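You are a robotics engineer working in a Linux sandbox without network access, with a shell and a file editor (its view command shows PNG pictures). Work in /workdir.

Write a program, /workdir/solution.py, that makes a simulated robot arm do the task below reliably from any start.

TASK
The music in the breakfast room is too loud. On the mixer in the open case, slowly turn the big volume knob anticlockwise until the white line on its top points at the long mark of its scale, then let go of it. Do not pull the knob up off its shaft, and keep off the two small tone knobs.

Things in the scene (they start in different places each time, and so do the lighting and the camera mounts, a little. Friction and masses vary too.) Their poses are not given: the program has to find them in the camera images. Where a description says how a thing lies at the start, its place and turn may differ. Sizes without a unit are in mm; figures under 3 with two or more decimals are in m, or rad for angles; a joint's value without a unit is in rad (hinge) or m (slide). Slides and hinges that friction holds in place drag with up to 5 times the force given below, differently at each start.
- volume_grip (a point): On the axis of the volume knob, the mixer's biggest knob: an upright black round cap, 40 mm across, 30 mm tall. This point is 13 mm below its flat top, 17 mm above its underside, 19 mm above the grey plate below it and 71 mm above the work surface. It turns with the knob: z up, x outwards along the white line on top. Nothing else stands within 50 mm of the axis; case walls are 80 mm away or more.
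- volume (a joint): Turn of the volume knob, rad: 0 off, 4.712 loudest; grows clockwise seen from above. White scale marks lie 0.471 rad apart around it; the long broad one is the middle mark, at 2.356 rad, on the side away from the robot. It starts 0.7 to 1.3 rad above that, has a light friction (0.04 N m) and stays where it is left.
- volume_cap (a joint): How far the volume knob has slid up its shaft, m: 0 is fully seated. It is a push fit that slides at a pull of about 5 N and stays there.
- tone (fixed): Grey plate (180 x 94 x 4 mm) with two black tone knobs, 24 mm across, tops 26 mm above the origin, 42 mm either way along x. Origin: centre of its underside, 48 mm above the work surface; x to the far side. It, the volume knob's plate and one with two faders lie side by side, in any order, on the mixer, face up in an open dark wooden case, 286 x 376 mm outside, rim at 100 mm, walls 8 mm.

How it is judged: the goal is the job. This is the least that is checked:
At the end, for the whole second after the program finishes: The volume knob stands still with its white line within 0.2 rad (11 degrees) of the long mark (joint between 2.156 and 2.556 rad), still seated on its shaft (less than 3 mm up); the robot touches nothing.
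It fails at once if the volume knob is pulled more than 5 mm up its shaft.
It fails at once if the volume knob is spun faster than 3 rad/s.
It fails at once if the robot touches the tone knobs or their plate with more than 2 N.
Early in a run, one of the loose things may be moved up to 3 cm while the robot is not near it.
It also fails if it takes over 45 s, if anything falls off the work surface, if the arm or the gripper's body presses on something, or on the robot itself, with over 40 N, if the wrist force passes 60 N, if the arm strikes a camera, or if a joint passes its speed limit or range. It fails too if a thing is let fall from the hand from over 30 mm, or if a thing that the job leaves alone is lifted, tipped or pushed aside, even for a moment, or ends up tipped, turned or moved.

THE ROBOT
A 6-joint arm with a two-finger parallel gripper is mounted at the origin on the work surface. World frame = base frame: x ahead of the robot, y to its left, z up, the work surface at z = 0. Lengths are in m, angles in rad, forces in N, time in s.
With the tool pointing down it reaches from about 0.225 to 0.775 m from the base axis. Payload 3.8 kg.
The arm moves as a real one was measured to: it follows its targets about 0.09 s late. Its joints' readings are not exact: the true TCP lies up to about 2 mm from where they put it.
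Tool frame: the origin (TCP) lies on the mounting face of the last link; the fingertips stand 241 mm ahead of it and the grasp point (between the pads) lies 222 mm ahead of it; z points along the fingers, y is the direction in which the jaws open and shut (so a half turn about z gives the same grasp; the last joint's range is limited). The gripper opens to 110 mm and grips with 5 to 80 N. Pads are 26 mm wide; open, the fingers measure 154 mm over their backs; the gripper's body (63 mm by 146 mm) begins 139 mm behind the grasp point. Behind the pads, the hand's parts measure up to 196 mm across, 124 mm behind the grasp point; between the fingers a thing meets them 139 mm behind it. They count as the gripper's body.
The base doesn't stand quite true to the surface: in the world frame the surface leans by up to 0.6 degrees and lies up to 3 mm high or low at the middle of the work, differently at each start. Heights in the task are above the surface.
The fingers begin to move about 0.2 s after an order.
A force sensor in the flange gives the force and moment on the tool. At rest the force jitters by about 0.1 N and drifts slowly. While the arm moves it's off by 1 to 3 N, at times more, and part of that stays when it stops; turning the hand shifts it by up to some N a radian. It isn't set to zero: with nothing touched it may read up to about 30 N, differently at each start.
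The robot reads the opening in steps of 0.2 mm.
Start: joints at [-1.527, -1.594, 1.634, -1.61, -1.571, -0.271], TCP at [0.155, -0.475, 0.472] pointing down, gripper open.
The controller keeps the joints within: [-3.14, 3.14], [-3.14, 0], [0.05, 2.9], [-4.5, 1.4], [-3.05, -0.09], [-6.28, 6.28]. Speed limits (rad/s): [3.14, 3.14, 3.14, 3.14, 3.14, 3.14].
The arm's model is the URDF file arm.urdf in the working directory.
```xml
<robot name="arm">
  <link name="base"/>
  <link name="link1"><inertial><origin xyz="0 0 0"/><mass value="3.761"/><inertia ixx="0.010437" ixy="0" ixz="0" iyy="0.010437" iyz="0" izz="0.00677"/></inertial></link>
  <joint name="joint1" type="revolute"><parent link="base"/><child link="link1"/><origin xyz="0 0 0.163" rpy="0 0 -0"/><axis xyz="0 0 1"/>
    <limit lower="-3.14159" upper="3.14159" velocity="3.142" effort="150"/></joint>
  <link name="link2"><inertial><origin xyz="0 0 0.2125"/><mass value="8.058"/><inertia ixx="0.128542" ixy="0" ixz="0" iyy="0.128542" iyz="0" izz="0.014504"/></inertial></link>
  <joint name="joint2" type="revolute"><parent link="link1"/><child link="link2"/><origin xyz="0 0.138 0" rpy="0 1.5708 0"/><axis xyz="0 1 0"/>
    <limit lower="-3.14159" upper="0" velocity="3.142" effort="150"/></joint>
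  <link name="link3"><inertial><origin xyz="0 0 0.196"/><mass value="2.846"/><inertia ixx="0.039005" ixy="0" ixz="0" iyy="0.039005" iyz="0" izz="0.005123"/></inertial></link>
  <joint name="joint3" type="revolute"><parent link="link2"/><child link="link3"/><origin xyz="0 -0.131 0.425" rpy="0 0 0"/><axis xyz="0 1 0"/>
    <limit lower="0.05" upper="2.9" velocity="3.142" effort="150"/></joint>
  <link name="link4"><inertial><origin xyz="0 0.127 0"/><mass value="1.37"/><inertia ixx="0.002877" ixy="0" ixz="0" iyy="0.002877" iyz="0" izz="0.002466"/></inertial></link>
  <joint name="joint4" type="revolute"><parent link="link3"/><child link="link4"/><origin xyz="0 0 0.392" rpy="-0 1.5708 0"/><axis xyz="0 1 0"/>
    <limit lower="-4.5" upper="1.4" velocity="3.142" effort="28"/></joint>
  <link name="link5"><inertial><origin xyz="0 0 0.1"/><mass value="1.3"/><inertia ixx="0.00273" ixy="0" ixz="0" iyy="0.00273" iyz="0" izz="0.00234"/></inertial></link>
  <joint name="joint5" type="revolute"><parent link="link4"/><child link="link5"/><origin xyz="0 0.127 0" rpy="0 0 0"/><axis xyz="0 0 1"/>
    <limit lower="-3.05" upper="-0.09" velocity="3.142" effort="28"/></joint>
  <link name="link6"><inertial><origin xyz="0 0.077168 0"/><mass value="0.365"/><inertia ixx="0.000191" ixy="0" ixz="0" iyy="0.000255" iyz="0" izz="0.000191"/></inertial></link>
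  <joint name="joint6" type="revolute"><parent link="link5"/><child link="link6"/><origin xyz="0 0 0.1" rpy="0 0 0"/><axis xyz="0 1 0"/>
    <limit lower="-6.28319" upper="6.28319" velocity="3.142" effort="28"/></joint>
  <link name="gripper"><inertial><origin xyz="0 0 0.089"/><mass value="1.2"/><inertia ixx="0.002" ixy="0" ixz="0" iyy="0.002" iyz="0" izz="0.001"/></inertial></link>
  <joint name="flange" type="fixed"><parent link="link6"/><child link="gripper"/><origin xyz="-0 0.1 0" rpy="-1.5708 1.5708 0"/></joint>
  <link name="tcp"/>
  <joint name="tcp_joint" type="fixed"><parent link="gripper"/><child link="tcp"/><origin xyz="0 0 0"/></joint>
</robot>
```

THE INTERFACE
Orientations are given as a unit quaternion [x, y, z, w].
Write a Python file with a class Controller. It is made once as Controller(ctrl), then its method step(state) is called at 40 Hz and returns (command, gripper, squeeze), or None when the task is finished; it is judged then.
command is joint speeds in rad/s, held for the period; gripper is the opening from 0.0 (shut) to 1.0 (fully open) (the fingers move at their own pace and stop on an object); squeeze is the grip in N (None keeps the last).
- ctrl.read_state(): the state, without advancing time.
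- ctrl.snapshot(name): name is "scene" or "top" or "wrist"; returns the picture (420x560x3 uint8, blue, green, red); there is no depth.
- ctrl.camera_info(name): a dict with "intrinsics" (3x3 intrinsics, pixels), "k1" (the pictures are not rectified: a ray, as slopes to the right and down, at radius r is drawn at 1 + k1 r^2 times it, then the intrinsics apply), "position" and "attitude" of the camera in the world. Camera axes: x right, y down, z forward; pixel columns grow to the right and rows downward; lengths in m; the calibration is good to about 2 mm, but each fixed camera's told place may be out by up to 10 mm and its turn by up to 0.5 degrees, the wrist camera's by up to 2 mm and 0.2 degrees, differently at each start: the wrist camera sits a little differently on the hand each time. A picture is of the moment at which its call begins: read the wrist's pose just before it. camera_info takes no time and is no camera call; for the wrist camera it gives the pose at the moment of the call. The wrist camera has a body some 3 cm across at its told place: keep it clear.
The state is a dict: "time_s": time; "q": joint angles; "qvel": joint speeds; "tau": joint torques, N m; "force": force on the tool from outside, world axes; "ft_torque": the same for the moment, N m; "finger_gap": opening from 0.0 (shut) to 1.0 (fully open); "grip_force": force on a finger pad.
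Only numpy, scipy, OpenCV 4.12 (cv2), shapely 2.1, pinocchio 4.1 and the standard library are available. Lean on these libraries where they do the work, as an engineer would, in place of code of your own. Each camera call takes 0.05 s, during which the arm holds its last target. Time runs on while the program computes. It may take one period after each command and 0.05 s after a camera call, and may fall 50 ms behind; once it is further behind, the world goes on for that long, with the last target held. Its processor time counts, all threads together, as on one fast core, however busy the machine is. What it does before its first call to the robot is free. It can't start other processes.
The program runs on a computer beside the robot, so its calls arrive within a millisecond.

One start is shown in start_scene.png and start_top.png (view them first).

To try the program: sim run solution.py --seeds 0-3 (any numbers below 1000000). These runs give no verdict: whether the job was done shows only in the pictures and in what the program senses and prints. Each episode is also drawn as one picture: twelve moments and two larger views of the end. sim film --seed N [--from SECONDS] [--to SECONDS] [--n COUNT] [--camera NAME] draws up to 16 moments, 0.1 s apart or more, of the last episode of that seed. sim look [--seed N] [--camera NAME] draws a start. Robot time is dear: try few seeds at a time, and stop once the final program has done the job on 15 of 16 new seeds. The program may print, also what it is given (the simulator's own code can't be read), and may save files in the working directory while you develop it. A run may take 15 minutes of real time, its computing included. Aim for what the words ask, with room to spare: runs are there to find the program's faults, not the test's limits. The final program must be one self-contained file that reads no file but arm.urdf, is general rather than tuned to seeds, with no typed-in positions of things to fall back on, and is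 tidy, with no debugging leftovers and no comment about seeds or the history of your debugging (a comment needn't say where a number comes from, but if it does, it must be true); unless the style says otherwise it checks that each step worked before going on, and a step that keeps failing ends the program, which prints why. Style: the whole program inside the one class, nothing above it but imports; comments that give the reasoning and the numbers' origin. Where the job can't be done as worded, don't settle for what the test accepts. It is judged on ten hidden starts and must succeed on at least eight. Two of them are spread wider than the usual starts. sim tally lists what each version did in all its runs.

View /workdir/start_scene.png

View /workdir/start_top.png

```bash
cd /workdir; ls -la; sim --help; sim run --help; sim look --help
```

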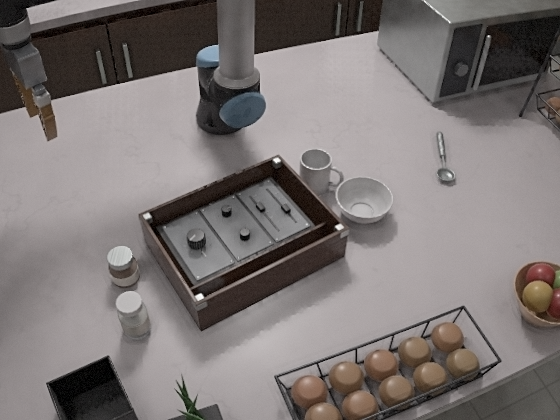

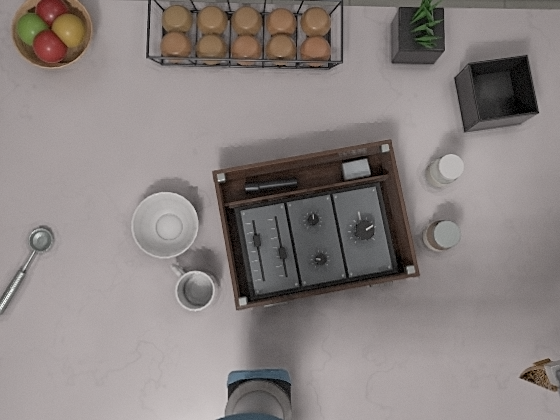

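```text
total 652
drwxr-xr-x  3 agent agent   4096 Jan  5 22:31 .
drwxr-xr-x 23 root  root    4096 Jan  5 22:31 ..
-rw-r--r--  1 agent agent   2848 Jan  1  1970 arm.urdf
drwxr-xr-x  2 agent agent   4096 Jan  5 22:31 pics
-rw-r--r--  1 agent agent 330226 Jan  1  1970 start_scene.png
-rw-r--r--  1 agent agent 316182 Jan  1  1970 start_top.png
usage: sim [-h] {run,look,film,tally} ...

positional arguments:
  {run,look,film,tally}

options:
  -h, --help            show this help message and exit
usage: sim run [-h] [--seeds SEEDS] [--film] program

positional arguments:
  program

options:
  -h, --help     show this help message and exit
  --seeds SEEDS
  --film
usage: sim look [-h] [--seed SEED] [--camera CAMERA]

options:
  -h, --help       show this help message and exit
  --seed SEED
  --camera CAMERA
```

```bash
cd /workdir; cat > probe.py <<'E'
import numpy as np, cv2
class Controller:
    def __init__(s,c):
        s.c=c
        print(c.read_state())
        for n in ("scene","top","wrist"):
            print(n,c.camera_info(n))
    def step(s,st): return None
E
sim run probe.py --seeds 0; for i in 1 2 3 4 5 6 7 8 9 10 11 12; do sim look --seed $i --camera top; done; sim look --seed 1 --camera wrist; ls pics
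```

```text
seed 0: ran (1.3 s)
  peaks (forces smoothed over 0.04 s; joint_speed as a share of its limit): {'wrist_N': 0.03, 'joint_speed': 0.0}
  printed:
    {'time_s': 0.0, 'q': array([-1.5273  , -1.594296,  1.6338  , -1.610304, -1.5708  , -0.271308]), 'qvel': array([ 0.0007054 , -0.00012697, -0.00046514, -0.00028186, -0.00032369,
           -0.0003564 ]), 'tau': array([-3.86712887e-02, -2.30751646e+01, -2.45685212e+01, -2.88979638e+00,
           -1.33217638e-02,  2.47514172e-02]), 'force': array([ 2.68899567,  4.72141086, -7.87985874]), 'ft_torque': array([ 0.16277635, -0.16837679, -0.04484994]), 'grip_force': 0.0, 'finger_gap': 1.0007239819004525}
    scene {'intrinsics': array([[576.61714654,   0.        , 277.30596948],
           [  0.        , 576.61714654, 206.19880258],
           [  0.        ,   0.        ,   1.        ]]), 'k1': -0.21064371364486087, 'position': array([ 1.28221143, -0.33882314,  1.07405103]), 'attitude': array([ 0.77463586,  0.52624978, -0.19233463, -0.29327094])}
    top {'intrinsics': array([[567.05505057,   0.        , 280.36430842],
           [  0.        , 567.05505057, 207.71613402],
           [  0.        ,   0.        ,   1.        ]]), 'k1': 0.04037280810305044, 'position': array([ 0.3620844 , -0.03320001,  1.23941065]), 'attitude': array([-0.70186577,  0.70922872, -0.04561036,  0.04794531])}
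    wrist {'intrinsics': array([[323.22303462,   0.        , 276.22029986],
           [  0.        , 323.22303462, 215.21052363],
           [  0.        ,   0.        ,   1.        ]]), 'k1': 0.010544253811504391, 'position': array([ 0.17023181, -0.54665992,  0.45145931]), 'attitude': array([-0.15514939,  0.98186973,  0.10754628, -0.01715494])}
1 run
picture: /workdir/pics/look_1.png
picture: /workdir/pics/look_2.png
picture: /workdir/pics/look_3.png
picture: /workdir/pics/look_4.png
picture: /workdir/pics/look_5.png
picture: /workdir/pics/look_6.png
picture: /workdir/pics/look_7.png
picture: /workdir/pics/look_8.png
picture: /workdir/pics/look_9.png
picture: /workdir/pics/look_10.png
picture: /workdir/pics/look_11.png
picture: /workdir/pics/look_12.png
picture: /workdir/pics/look_13.png
look_1.png
look_10.png
look_11.png
look_12.png
look_13.png
look_2.png
look_3.png
look_4.png
look_5.png
look_6.png
look_7.png
look_8.png
look_9.png
```

```bash
cd /workdir; python3 -c "
import cv2,numpy as np
I=[cv2.imread(f'pics/look_{i}.png') for i in range(1,13)];print(I[0].shape)
cv2.imwrite('m.png',np.vstack([np.hstack(I[i:i+3]) for i in range(0,12,3)]))"
```

View /workdir/m.png

View /workdir/pics/look_13.png

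```text
(420, 560, 3)
```

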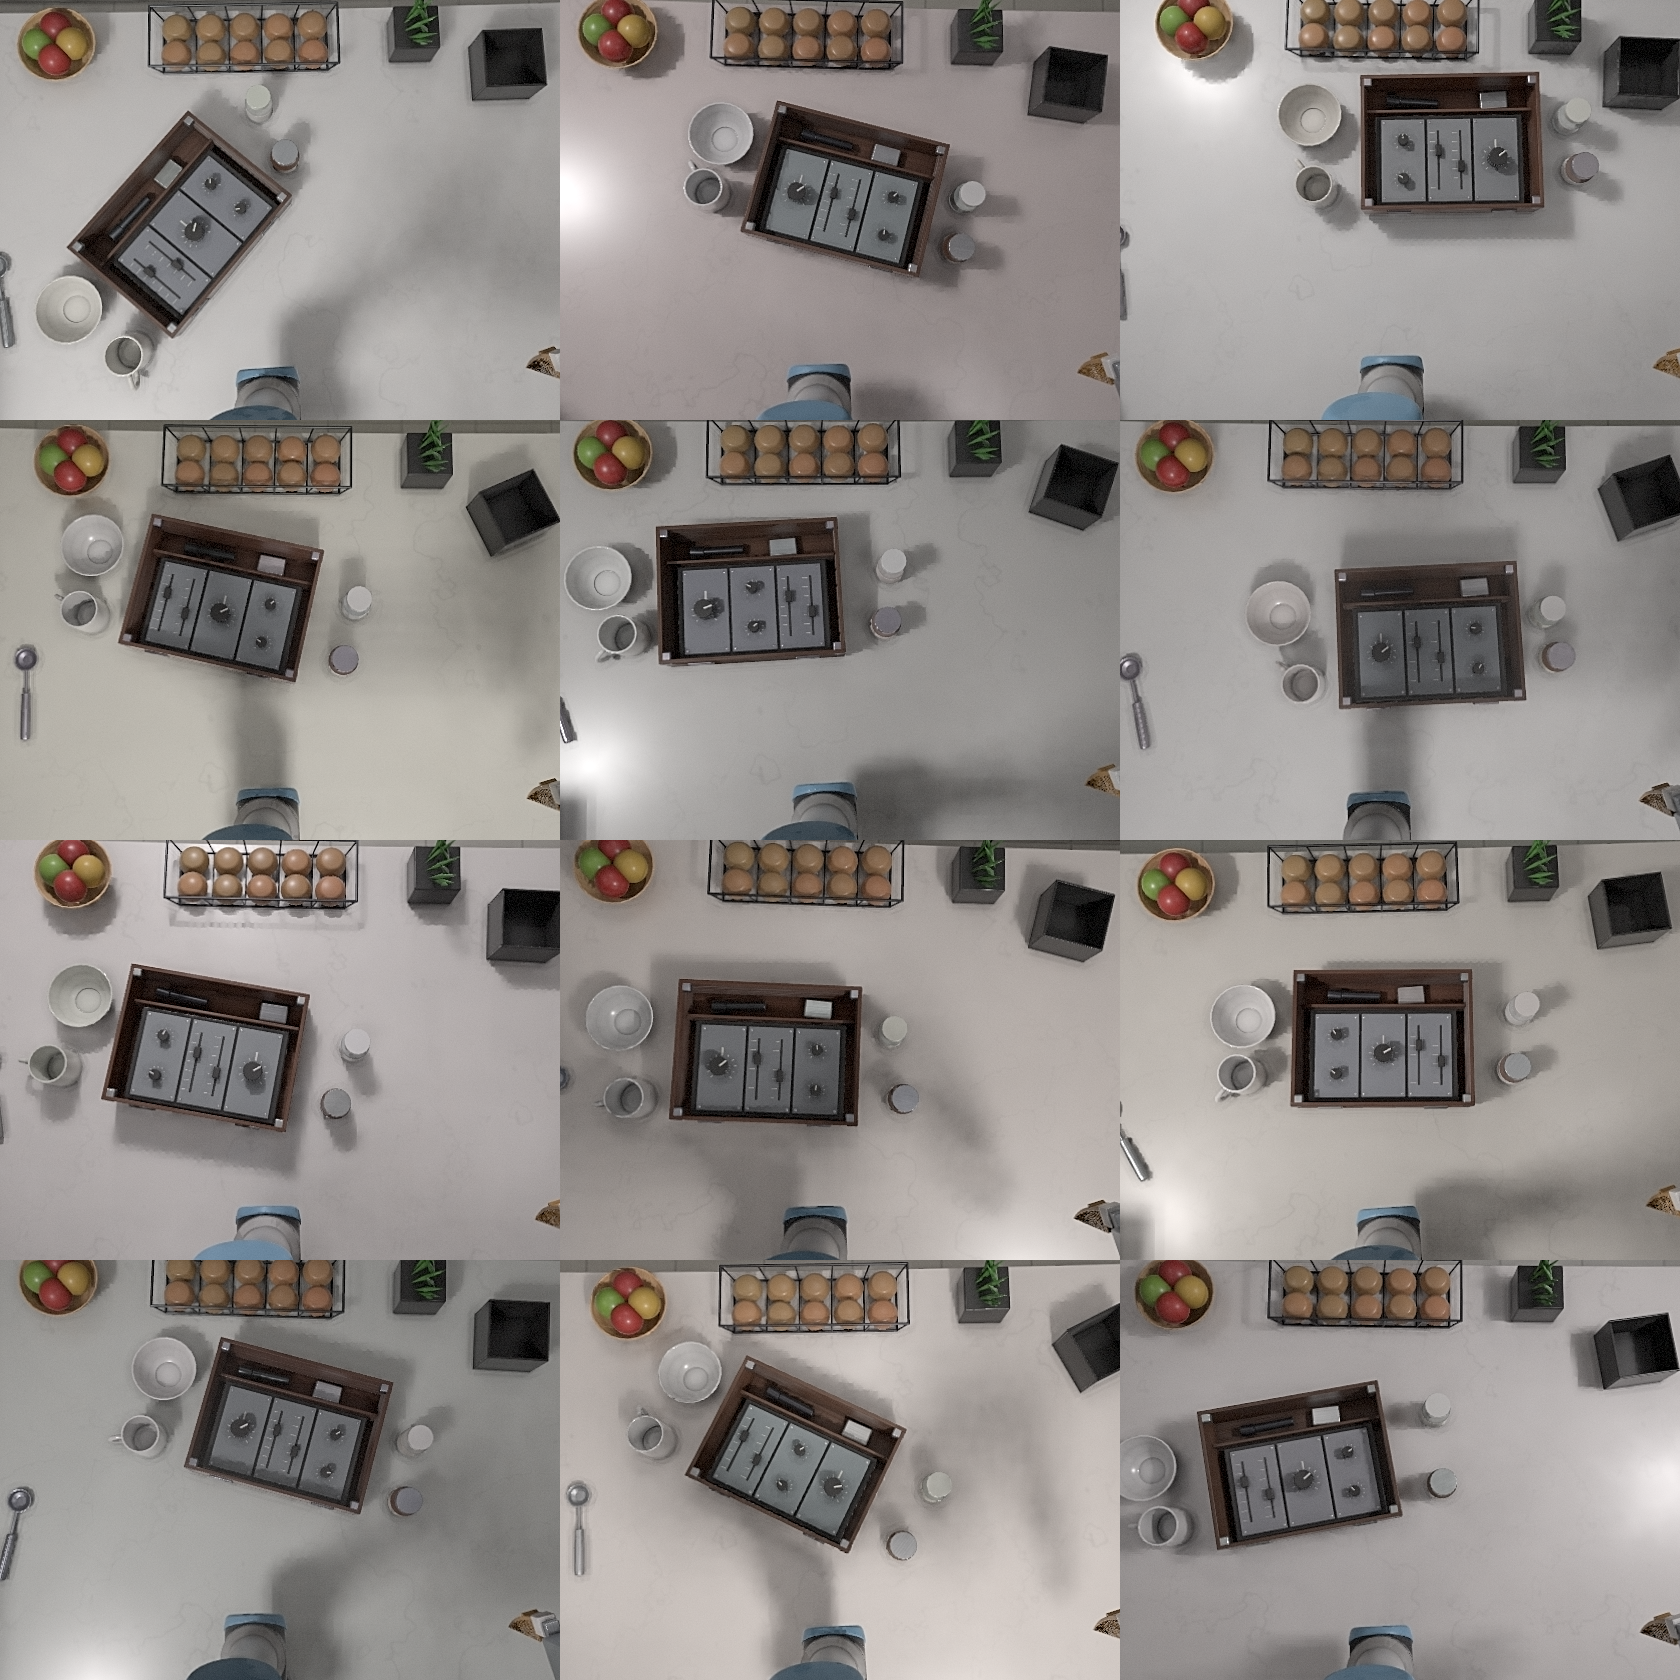

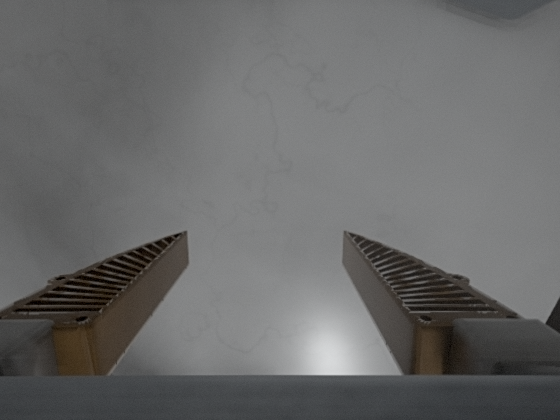

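```bash
cd /workdir; mkdir -p tops; for i in $(seq 1 12); do cp pics/look_$i.png tops/$i.png; done; for i in $(seq 13 48); do p=$(sim look --seed $i --camera top | awk '{print $2}'); cp $p tops/$i.png; done
cat > t_top.py <<'E'
import cv2,numpy as np,time
from scipy.spatial.transform import Rotation as Ro
cv2.setNumThreads(1)
cam={'intrinsics': np.array([[567.05,0,280.36],[0,567.05,207.7],[0,0,1]]), 'k1': 0.04, 'position': np.array([ 0.3620844 , -0.0332,  1.2394]), 'attitude': np.array([-0.70186577,  0.70922872, -0.04561036,  0.04794531])}
def sample(img,cam,x,y,z):
    P=np.stack(np.broadcast_arrays(x,y,z),-1)-cam['position']
    p=P@Ro.from_quat(cam['attitude']).as_matrix()
    s=p[...,:2]/p[...,2:]
    s=s*(1+cam['k1']*(s**2).sum(-1,keepdims=True))
    K=cam['intrinsics']; uv=(s@K[:2,:2].T+K[:2,2]).astype(np.float32)
    return cv2.remap(img,uv,None,cv2.INTER_LINEAR,borderMode=cv2.BORDER_REPLICATE)
out=[]
for i in range(1,49):
    im=cv2.imread(f'tops/{i}.png'); t=time.process_time()
    g=np.log(cv2.cvtColor(im,cv2.COLOR_BGR2GRAY).astype(np.float32)+10)
    c=.006
    xs=np.arange(-.15,1.0,c);ys=np.arange(-.85,.85,c)
    plan=sample(g,cam,xs[:,None],ys[None],.08)
    a=np.arange(-45,46)*c
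    best=(-1,)
    for yaw in np.radians(np.arange(-90,91,5)):
        u=a[:,None]*np.cos(yaw)+a[None]*np.sin(yaw);v=-a[:,None]*np.sin(yaw)+a[None]*np.cos(yaw)
        case=(abs(u)<.143)&(abs(v)<.188); pl=(abs(u+.03)<.09)&(abs(v)<.148); ar=(abs(u)<.168)&(abs(v)<.213)&~case
        wood=case&~pl
        T=(.5*pl/pl.sum()+.5*ar/ar.sum()-wood/wood.sum()).astype(np.float32)
        r=cv2.filter2D(plan,-1,T)
        _,m,_,l=cv2.minMaxLoc(r)
        if m>best[0]:best=(m,xs[l[1]],ys[l[0]],yaw)
    print(i,np.round(best,3),round(time.process_time()-t,3))
    _,x,y,yaw=best
    u=-np.arange(-80,80)[:,None]*.002;v=-np.arange(-110,110)[None]*.002
    out.append(sample(im,cam,x+u*np.cos(yaw)-v*np.sin(yaw),y+u*np.sin(yaw)+v*np.cos(yaw),.07))
cv2.imwrite('m.png',np.vstack([np.hstack(out[i:i+6]) for i in range(0,48,6)]))
E
python3 t_top.py
```

View /workdir/m.png

```text
1 [0.762 0.492 0.17  0.873] 0.215
2 [ 0.823  0.558 -0.04  -0.262] 0.09
3 [ 0.959  0.654 -0.136  0.   ] 0.089
4 [ 0.755  0.582  0.092 -0.262] 0.087
5 [0.892 0.594 0.158 0.087] 0.091
6 [ 0.803  0.69  -0.832  0.   ] 0.088
7 [ 1.063  0.516  0.122 -0.175] 0.087
8 [ 0.802  0.51   0.122 -0.087] 0.089
9 [0.918 0.534 0.008 0.   ] 0.092
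10 [ 0.689  0.606 -0.046 -0.262] 0.09
11 [ 0.812  0.66  -0.754  0.   ] 0.09
12 [0.878 0.528 0.176 0.175] 0.09
13 [ 0.602  0.54   0.122 -0.349] 0.09
14 [0.995 0.546 0.068 0.175] 0.089
15 [0.632 0.606 0.116 0.087] 0.086
16 [ 1.013  0.66  -0.766  0.   ] 0.087
17 [ 0.586  0.54  -0.184 -0.524] 0.087
18 [ 0.837  0.564 -0.052 -0.087] 0.088
19 [ 1.028  0.684 -0.76   0.   ] 0.088
20 [ 0.717  0.528  0.02  -0.262] 0.087
21 [ 0.69   0.48  -0.046 -0.524] 0.087
22 [ 0.925  0.6   -0.082  0.087] 0.087
23 [ 0.933  0.534  0.068 -0.262] 0.087
24 [ 0.953  0.612 -0.106  0.175] 0.089
25 [ 0.711  0.618  0.002 -0.262] 0.087
26 [ 0.584  0.612 -0.064 -0.087] 0.087
27 [0.898 0.612 0.038 0.175] 0.084
28 [ 0.926  0.702 -0.85   0.   ] 0.084
29 [ 0.895  0.534 -0.07  -0.262] 0.085
30 [ 0.75   0.534 -0.106  0.   ] 0.087
31 [ 0.778  0.594 -0.04  -0.087] 0.085
32 [ 0.793  0.576 -0.022  0.087] 0.084
33 [ 0.829  0.576 -0.082 -0.175] 0.087
34 [ 0.939  0.678 -0.766  0.   ] 0.087
35 [ 0.844  0.72  -0.85   0.   ] 0.086
36 [ 0.69   0.468 -0.112 -0.524] 0.089
37 [ 0.816  0.636 -0.1   -0.087] 0.09
38 [ 0.689  0.666 -0.046 -0.087] 0.091
39 [ 1.103  0.768 -0.784  0.   ] 0.089
40 [ 0.717  0.582  0.11  -0.087] 0.091
41 [0.602 0.594 0.02  0.524] 0.091
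42 [ 0.62   0.528 -0.1    0.087] 0.092
43 [ 0.842  0.54  -0.172 -0.262] 0.088
44 [1.009 0.528 0.008 0.785] 0.095
45 [ 0.831  0.558 -0.058  0.349] 0.112
46 [ 0.749  0.678 -0.058  0.087] 0.1
47 [ 0.918  0.546  0.092 -0.175] 0.101
48 [ 0.854  0.492 -0.058 -0.087] 0.107
```

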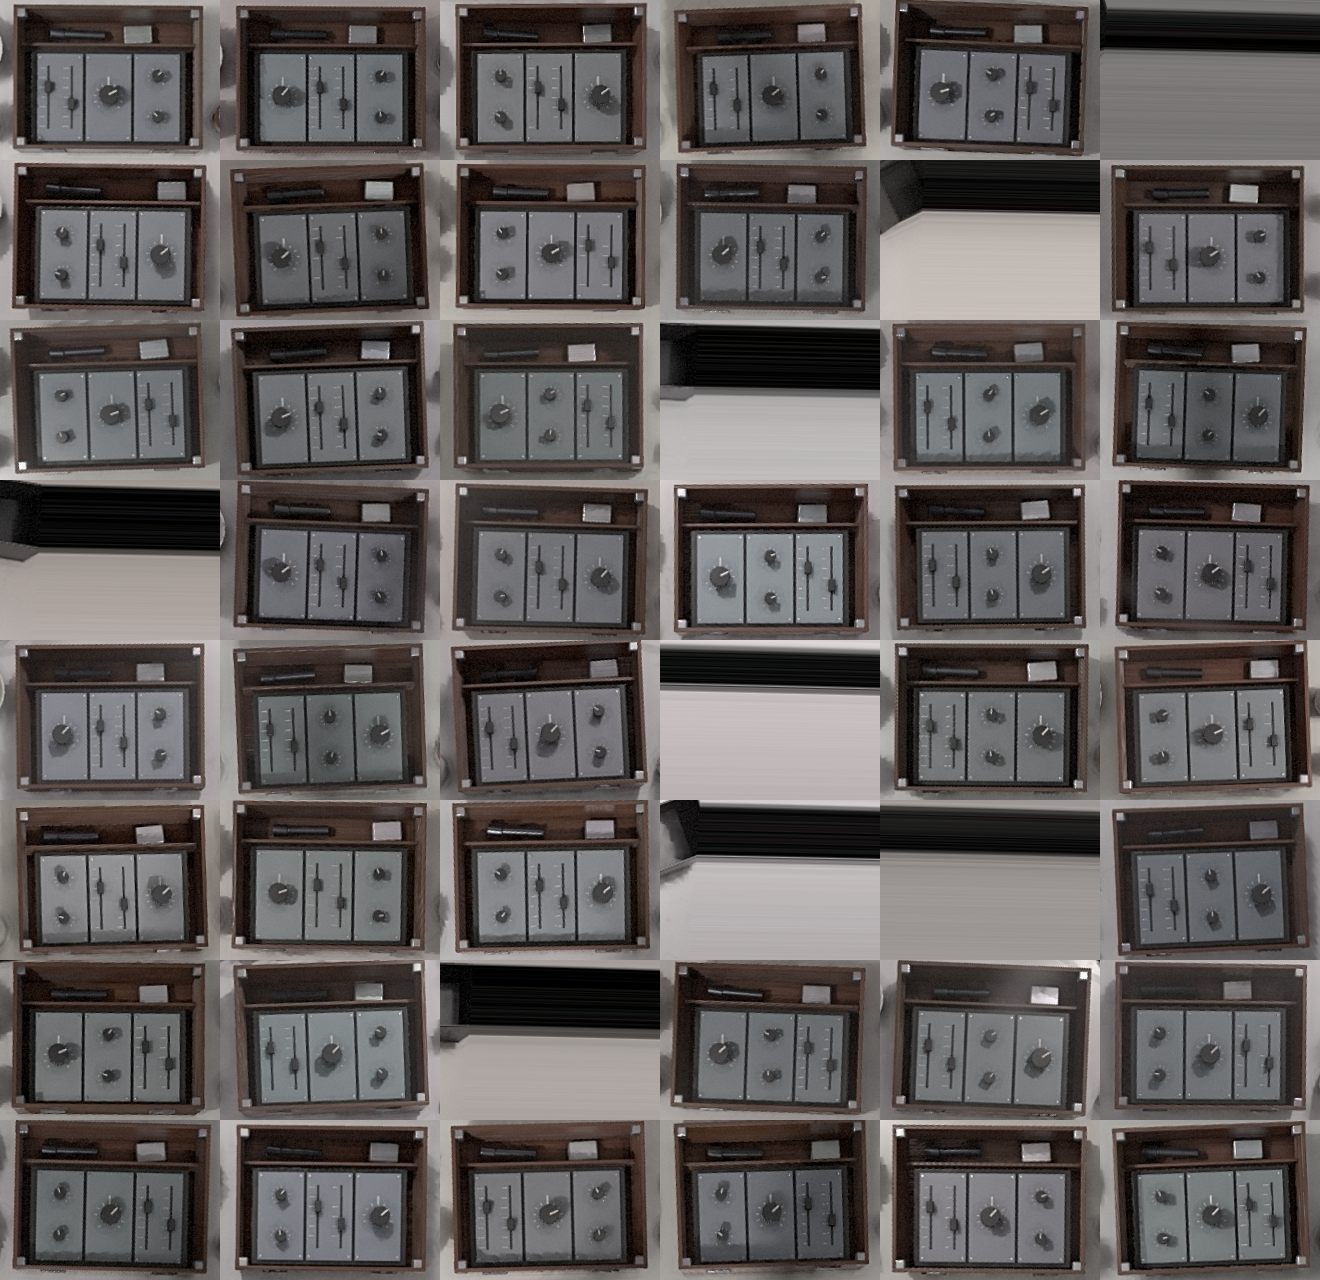

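```bash
cd /workdir; cat > collect.py <<'E'
import cv2, pickle
import numpy as np
import pinocchio as pin
from scipy.spatial.transform import Rotation

class Controller:
    DT=.025
    def __init__(self, ctrl):
        cv2.setNumThreads(1)
        self.ctrl=ctrl
        self.model=pin.buildModelFromUrdf("arm.urdf"); self.data=self.model.createData()
        self.tcp=self.model.getFrameId("tcp")
        self.opening=1.; self.job=self.run()
    def step(self,state):
        self.state=state
        v=next(self.job,None)
        return None if v is None else (v,self.opening,20)
    def view(self,name):
        cam=dict(self.ctrl.camera_info(name)); im=self.ctrl.snapshot(name)
        cam['im']=im; cam['q']=self.state['q']
        cam['grey']=cv2.cvtColor(im,cv2.COLOR_BGR2GRAY).astype(np.float32)
        return cam
    @staticmethod
    def sample(cam,x,y,z):
        p=(np.stack(np.broadcast_arrays(x,y,z),-1)-cam['position'])@Rotation.from_quat(cam['attitude']).as_matrix()
        s=p[...,:2]/p[...,2:]
        s=s*(1+cam['k1']*(s**2).sum(-1,keepdims=True))
        K=cam['intrinsics']; uv=(s@K[:2,:2].T+K[:2,2]).astype(np.float32)
        return cv2.remap(cam['grey'],uv,None,cv2.INTER_LINEAR,borderValue=float(cam['grey'].mean()))
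    def coarse(self,cam):
        c=.006
        xs=np.arange(-.15,1.0,c);ys=np.arange(-.85,.85,c)
        plan=np.log(self.sample(cam,xs[:,None],ys[None],.08)+10)
        a=np.arange(-45,46)*c
        best=(-1,)
        for yaw in np.radians(np.arange(-90,91,4)):
            u=a[:,None]*np.cos(yaw)+a[None]*np.sin(yaw);v=-a[:,None]*np.sin(yaw)+a[None]*np.cos(yaw)
            case=(abs(u)<.143)&(abs(v)<.188); pl=(abs(u+.03)<.09)&(abs(v)<.148); ar=(abs(u)<.168)&(abs(v)<.213)&~case
            wood=case&~pl
            T=(.5*pl/pl.sum()+.5*ar/ar.sum()-wood/wood.sum()).astype(np.float32)
            _,m,_,l=cv2.minMaxLoc(cv2.filter2D(plan,-1,T))
            if m>best[0]:best=(m,xs[l[1]],ys[l[0]],yaw)
        m,x,y,yaw=best
        u=-.03+np.arange(-32,33)[:,None]*.002;v=np.arange(-85,86)[None]*.002
        X,Y=x+u*np.cos(yaw)-v*np.sin(yaw),y+u*np.sin(yaw)+v*np.cos(yaw)
        plan=np.log(cv2.morphologyEx(self.sample(cam,X,Y,.075),cv2.MORPH_OPEN,np.ones((4,4)))+10)
        a=np.arange(-20,21)*.002; r=np.hypot(a[:,None],a); d=r<.019; g=(r>.024)&(r<.04)
        s=cv2.filter2D(plan,-1,(g/g.sum()-d/d.sum()).astype(np.float32))
        s[(abs(u+.03)>.022)|(abs(v)>.125)]=-1
        i=np.unravel_index(s.argmax(),s.shape)
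        s2=s[np.hypot(X-X[i],Y-Y[i])>.04].max()
        return np.array([X[i],Y[i]]),yaw,m,s[i],s2,u[i[0],0],v[0,i[1]]
    def pose(self,q):
        pin.framesForwardKinematics(self.model,self.data,q)
        T=self.data.oMf[self.tcp]
        return T.translation+.222*T.rotation[:,2],T.rotation.copy()
    def move(self,p,yaw,T):
        p0,R0=self.pose(self.q); y0=np.arctan2(R0[1,0],R0[0,0]); dy=(yaw-y0+np.pi)%(2*np.pi)-np.pi
        n=int(T/self.DT)
        for k in range(1,n+15):
            s=min(k/n,1); s=s**3*(10-15*s+6*s*s)
            R=Rotation.from_euler('xz',[np.pi,y0+s*dy]).as_matrix()
            goal=pin.SE3(R,p0+s*(p-p0)+[0,0,.222]); q=self.q.copy()
            for _ in range(3):
                J=pin.computeFrameJacobian(self.model,self.data,q,self.tcp)
                pin.framesForwardKinematics(self.model,self.data,q)
                q+=np.linalg.solve(J,pin.log6(self.data.oMf[self.tcp].actInv(goal)).vector)
            v=(q-self.q)/self.DT; self.q=q
            yield v
    def run(self):
        self.q=self.state['q'].copy()
        p,R=self.pose(self.q); off=R.T@(self.ctrl.camera_info('wrist')['position']-p); print(off,R)
        flip=0 if off[0]>0 else np.pi
        r=self.coarse(self.view('top')); print(r); xy,yaw=r[:2]
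        V=[]
        for z,dy,T,o in ((.22,-.5,3,1),(.14,-.5,1,1),(.14,.7,1.5,1),(.14,-1.7,2.5,1),(.115,-.5,1.5,.55)):
            self.opening=o
            yield from self.move(np.r_[xy,z],yaw+dy+flip,T)
            V.append(self.view('wrist')); p,R=self.pose(self.state['q'])
            print(np.round(self.state['q']-self.q,5),np.round(self.state['force'],2),np.round(self.state['ft_torque'],3),R.T@(V[-1]['position']-p))
        pickle.dump((xy,yaw,V),open(f'data/{xy[0]:.3f}_{xy[1]:.3f}.pk','wb'))
E
mkdir -p data; cat > t2.py <<'E'
import numpy as np,cv2
from collect import Controller
C=Controller(None)
cam={'intrinsics': np.array([[567.05,0,280.36],[0,567.05,207.7],[0,0,1]]), 'k1': 0.04, 'position': np.array([ 0.3620844 , -0.0332,  1.2394]), 'attitude': np.array([-0.70186577,  0.70922872, -0.04561036,  0.04794531])}
for i in range(1,49):
    cam['grey']=cv2.imread(f'tops/{i}.png',0).astype(np.float32); r=C.coarse(cam); print(i,np.round(np.hstack(r),3))
E
python3 t2.py; sim run collect.py --seeds 3-6
```

```text
1 [ 0.474  0.149  0.873  0.759  0.545  0.334 -0.028  0.   ]
2 [ 0.552  0.06  -0.244  0.809  0.588  0.434 -0.03   0.096]
3 [ 0.621 -0.233  0.035  0.93   0.537  0.388 -0.036 -0.096]
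4 [ 0.552  0.097 -0.244  0.764  0.657  0.301 -0.03  -0.002]
5 [ 0.563  0.243  0.035  0.906  0.518  0.271 -0.028  0.086]
6 [ 0.47   0.013  0.035  0.591  0.453  0.251 -0.03   0.102]
7 [ 0.469  0.029 -0.175  1.046  0.512  0.309 -0.03  -0.1  ]
8 [ 0.486  0.225 -0.035  0.817  0.516  0.308 -0.028  0.102]
9 [ 0.508  0.005 -0.035  0.889  0.619  0.245 -0.032  0.002]
10 [ 0.606  0.053 -0.314  0.681  0.498  0.297 -0.032  0.1  ]
11 [ 0.48  -0.012 -0.454  0.707  0.497  0.291 -0.032 -0.098]
12 [ 0.496  0.174  0.175  0.874  0.496  0.191 -0.032  0.004]
13 [ 0.513  0.124 -0.314  0.61   0.473  0.229 -0.026 -0.006]
14 [ 0.491  0.16   0.175  0.977  0.493  0.317 -0.038  0.1  ]
15 [ 0.566  0.214  0.105  0.633  0.353  0.254 -0.03   0.102]
16 [ 0.478 -0.039 -0.035  0.859  0.535  0.227 -0.032  0.006]
17 [ 0.468 -0.253 -0.524  0.587  0.532  0.297 -0.028 -0.096]
18 [ 0.525 -0.14  -0.105  0.848  0.544  0.279 -0.03  -0.092]
19 [ 0.45   0.099  0.105  0.643  0.461  0.191 -0.03   0.004]
20 [ 0.532  0.124 -0.314  0.728  0.537  0.314 -0.028  0.1  ]
21 [ 0.399 -0.115 -0.524  0.69   0.513  0.3   -0.036 -0.1  ]
22 [ 0.554  0.014  0.105  0.922  0.518  0.269 -0.03   0.1  ]
23 [ 0.479 -0.019 -0.244  0.919  0.495  0.276 -0.032 -0.098]
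24 [ 0.584 -0.111  0.175  0.946  0.627  0.236 -0.028  0.   ]
25 [ 0.613  0.104 -0.244  0.713  0.47   0.264 -0.03   0.098]
26 [ 0.577 -0.157 -0.035  0.599  0.483  0.266 -0.032 -0.094]
27 [ 0.581  0.036  0.244  0.902  0.494  0.316 -0.032  0.   ]
28 [ 0.502  0.088 -0.314  0.923  0.437  0.321 -0.034  0.098]
29 [ 0.478 -0.161 -0.244  0.87   0.493  0.374 -0.032 -0.102]
30 [ 0.506 -0.105  0.035  0.766  0.508  0.342 -0.028  0.002]
31 [ 0.559 -0.137 -0.035  0.775  0.522  0.293 -0.032 -0.098]
32 [ 0.542  0.077  0.105  0.781  0.555  0.344 -0.024  0.096]
33 [ 0.535 -0.178 -0.175  0.823  0.57   0.299 -0.024 -0.102]
34 [ 0.533  0.092 -0.175  0.593  0.404  0.254 -0.03   0.098]
35 [ 0.52  -0.109  0.593  0.566  0.417  0.205 -0.03   0.002]
36 [ 0.391 -0.183 -0.454  0.7    0.461  0.274 -0.038 -0.098]
37 [ 0.619  0.006 -0.105  0.812  0.649  0.31  -0.028  0.104]
38 [ 0.636 -0.043 -0.035  0.714  0.483  0.268 -0.03   0.002]
39 [ 5.300e-01 -1.000e-03 -5.240e-01  1.028e+00  5.930e-01  2.800e-01
 -3.000e-02  1.040e-01]
40 [ 0.566  0.204 -0.105  0.725  0.486  0.238 -0.026  0.092]
41 [ 0.598 -0.08   0.454  0.608  0.424  0.229 -0.038 -0.086]
42 [ 0.498 -0.097  0.105  0.614  0.455  0.28  -0.03   0.006]
43 [ 0.515 -0.164 -0.314  0.834  0.6    0.263 -0.026  0.   ]
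44 [ 0.573 -0.083  0.803  0.982  0.55   0.281 -0.034 -0.096]
45 [ 0.532 -0.062  0.384  0.829  0.486  0.34  -0.028  0.   ]
46 [ 0.656 -0.06   0.105  0.757  0.543  0.32  -0.022  0.   ]
47 [ 0.51   0.094 -0.175  0.904  0.483  0.333 -0.036 -0.004]
48 [ 0.462 -0.057 -0.035  0.864  0.536  0.231 -0.03   0.006]
seed 3: ran (12.92 s, 0.07 s of it while the program computed)
  peaks (forces smoothed over 0.04 s; joint_speed as a share of its limit): {'wrist_N': 0.72, 'joint_speed': 0.57}
  printed:
    [-0.07250616 -0.00739731 -0.20105957] [[-3.09615517e-01  9.50861836e-01 -3.36740932e-07]
     [ 9.50861836e-01  3.09615517e-01  4.64729167e-06]
     [ 4.52319251e-06  1.11867951e-06 -1.00000000e+00]]
    (array([ 0.60736985, -0.2090583 ]), np.float64(0.03490658503988659), 0.9327633380889893, np.float32(0.54040456), np.float32(0.38134938), np.float64(-0.032), np.float64(-0.096))
    [-0.e+00 -1.e-05  0.e+00 -0.e+00 -0.e+00 -1.e-05] [ 1.62  0.12 -0.32] [-0.001 -0.02  -0.008] [-0.07250843 -0.00739711 -0.2010548 ]
    [-0.e+00 -0.e+00  0.e+00  1.e-05 -0.e+00 -1.e-05] [1.21 0.47 0.53] [ 0.011 -0.015 -0.008] [-0.07250913 -0.00739795 -0.2010577 ]
    [-0.e+00 -0.e+00 -0.e+00 -0.e+00 -0.e+00 -1.e-05] [ 0.2  -0.14  0.88] [ 0.    -0.007 -0.001] [-0.0725084  -0.00739759 -0.20105769]
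    [-0.e+00 -0.e+00  0.e+00  0.e+00 -0.e+00 -1.e-05] [ 2.25 -0.75  0.2 ] [-0.007 -0.033 -0.02 ] [-0.07250787 -0.00739754 -0.20105856]
    [-0.e+00  0.e+00  0.e+00  1.e-05 -0.e+00 -1.e-05] [0.97 0.22 0.02] [ 0.002 -0.021 -0.008] [-0.07250841 -0.00739814 -0.20106682]
seed 4: ran (12.93 s, 0.08 s of it while the program computed)
  peaks (forces smoothed over 0.04 s; joint_speed as a share of its limit): {'wrist_N': 0.72, 'joint_speed': 0.57}
  printed:
    [-0.07250497 -0.00739787 -0.20105893] [[-3.09615517e-01  9.50861836e-01 -3.36740932e-07]
     [ 9.50861836e-01  3.09615517e-01  4.64729167e-06]
     [ 4.52319251e-06  1.11867951e-06 -1.00000000e+00]]
    (array([0.54645577, 0.12120945]), np.float64(-0.17453292519943295), 0.7963093519210815, np.float32(0.6558058), np.float32(0.2989132), np.float64(-0.03), np.float64(0.0))
    [-0.e+00  0.e+00  1.e-05  0.e+00 -0.e+00 -1.e-05] [-4.65 -1.81 -1.5 ] [-0.048  0.154 -0.026] [-0.07250385 -0.00739798 -0.20106419]
    [-0.e+00 -0.e+00 -1.e-05  1.e-05 -0.e+00 -0.e+00] [-4.71 -1.51 -1.46] [-0.033  0.146 -0.014] [-0.07250458 -0.00739793 -0.20105513]
    [-0.  0.  0.  0. -0. -0.] [-1.55 -1.04 -0.94] [-0.046  0.039  0.011] [-0.07250731 -0.0073967  -0.20106158]
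    [-0.e+00 -0.e+00  1.e-05  1.e-05 -0.e+00 -1.e-05] [-6.32  1.3  -1.03] [ 0.045  0.194 -0.064] [-0.07250492 -0.0073988  -0.20106111]
    [-0.e+00 -1.e-05 -0.e+00  1.e-05 -0.e+00 -0.e+00] [-4.85 -1.23 -1.01] [-0.035  0.148 -0.017] [-0.07250614 -0.00739697 -0.201056  ]
seed 5: ran (12.93 s, 0.08 s of it while the program computed)
  peaks (forces smoothed over 0.04 s; joint_speed as a share of its limit): {'wrist_N': 0.83, 'joint_speed': 0.57}
  printed:
    [-0.0725064  -0.00739429 -0.20105747] [[-3.09615517e-01  9.50861836e-01 -3.36740932e-07]
     [ 9.50861836e-01  3.09615517e-01  4.64729167e-06]
     [ 4.52319251e-06  1.11867951e-06 -1.00000000e+00]]
    (array([0.5508761 , 0.24696799]), np.float64(0.03490658503988659), 0.9018980264663696, np.float32(0.5157037), np.float32(0.2589727), np.float64(-0.027999999999999997), np.float64(0.09))
    [ 0.e+00  0.e+00 -0.e+00  0.e+00 -0.e+00 -1.e-05] [-0.64 -7.32 -1.08] [-0.387  0.038 -0.061] [-0.07250551 -0.00739616 -0.20105743]
    [ 0.e+00 -0.e+00 -0.e+00  1.e-05 -0.e+00 -1.e-05] [ 0.03 -7.06 -0.63] [-0.41  -0.01  -0.036] [-0.072509   -0.00739487 -0.20105385]
    [ 0.e+00 -0.e+00 -0.e+00  0.e+00 -0.e+00 -1.e-05] [ 0.49 -8.91 -0.74] [-0.545 -0.004 -0.354] [-0.0725074  -0.00739502 -0.20105404]
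    [ 0.e+00 -0.e+00 -0.e+00  1.e-05  1.e-05 -0.e+00] [ 2.23 -5.91 -0.26] [-0.342 -0.144  0.249] [-0.07250963 -0.0073944  -0.20105548]
    [ 0.e+00  0.e+00  0.e+00 -0.e+00 -0.e+00 -1.e-05] [ 0.43 -6.94 -1.03] [-0.376 -0.009 -0.03 ] [-0.07250769 -0.00739603 -0.2010592 ]
seed 6: ran (12.92 s, 0.07 s of it while the program computed)
  peaks (forces smoothed over 0.04 s; joint_speed as a share of its limit): {'wrist_N': 0.71, 'joint_speed': 0.57}
  printed:
    [-0.07250577 -0.00739751 -0.20105935] [[-3.09615517e-01  9.50861836e-01 -3.36740932e-07]
     [ 9.50861836e-01  3.09615517e-01  4.64729167e-06]
     [ 4.52319251e-06  1.11867951e-06 -1.00000000e+00]]
    (array([0.46838995, 0.00881986]), np.float64(0.03490658503988659), 0.5785439610481262, np.float32(0.45351848), np.float32(0.24617146), np.float64(-0.032), np.float64(0.10400000000000001))
    [-0.e+00  0.e+00 -0.e+00  0.e+00 -0.e+00 -1.e-05] [-5.16  5.98  1.41] [0.195 0.123 0.268] [-0.07250461 -0.00739739 -0.20105947]
    [-0.e+00 -0.e+00 -1.e-05 -0.e+00 -0.e+00 -1.e-05] [-5.35  6.11  1.29] [0.201 0.122 0.281] [-0.07250521 -0.00739821 -0.20105308]
    [-0. -0.  0.  0. -0.  0.] [-7.51  3.12  0.68] [0.119 0.223 0.268] [-0.07250853 -0.0073976  -0.201061  ]
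    [-0.e+00 -0.e+00 -1.e-05  1.e-05 -0.e+00 -1.e-05] [-1.29  4.75  0.93] [0.121 0.007 0.088] [-0.07250662 -0.00739962 -0.20105565]
    [-0.  0.  0.  0. -0.  0.] [-4.61  5.99  1.39] [0.208 0.096 0.267] [-0.0725066  -0.00739728 -0.20106058]
seed 3 drawn, picture: /workdir/pics/film_5_3.png
seed 4 drawn, picture: /workdir/pics/film_5_4.png
seed 5 drawn, picture: /workdir/pics/film_5_5.png
seed 6 drawn, picture: /workdir/pics/film_5_6.png
4 run
```

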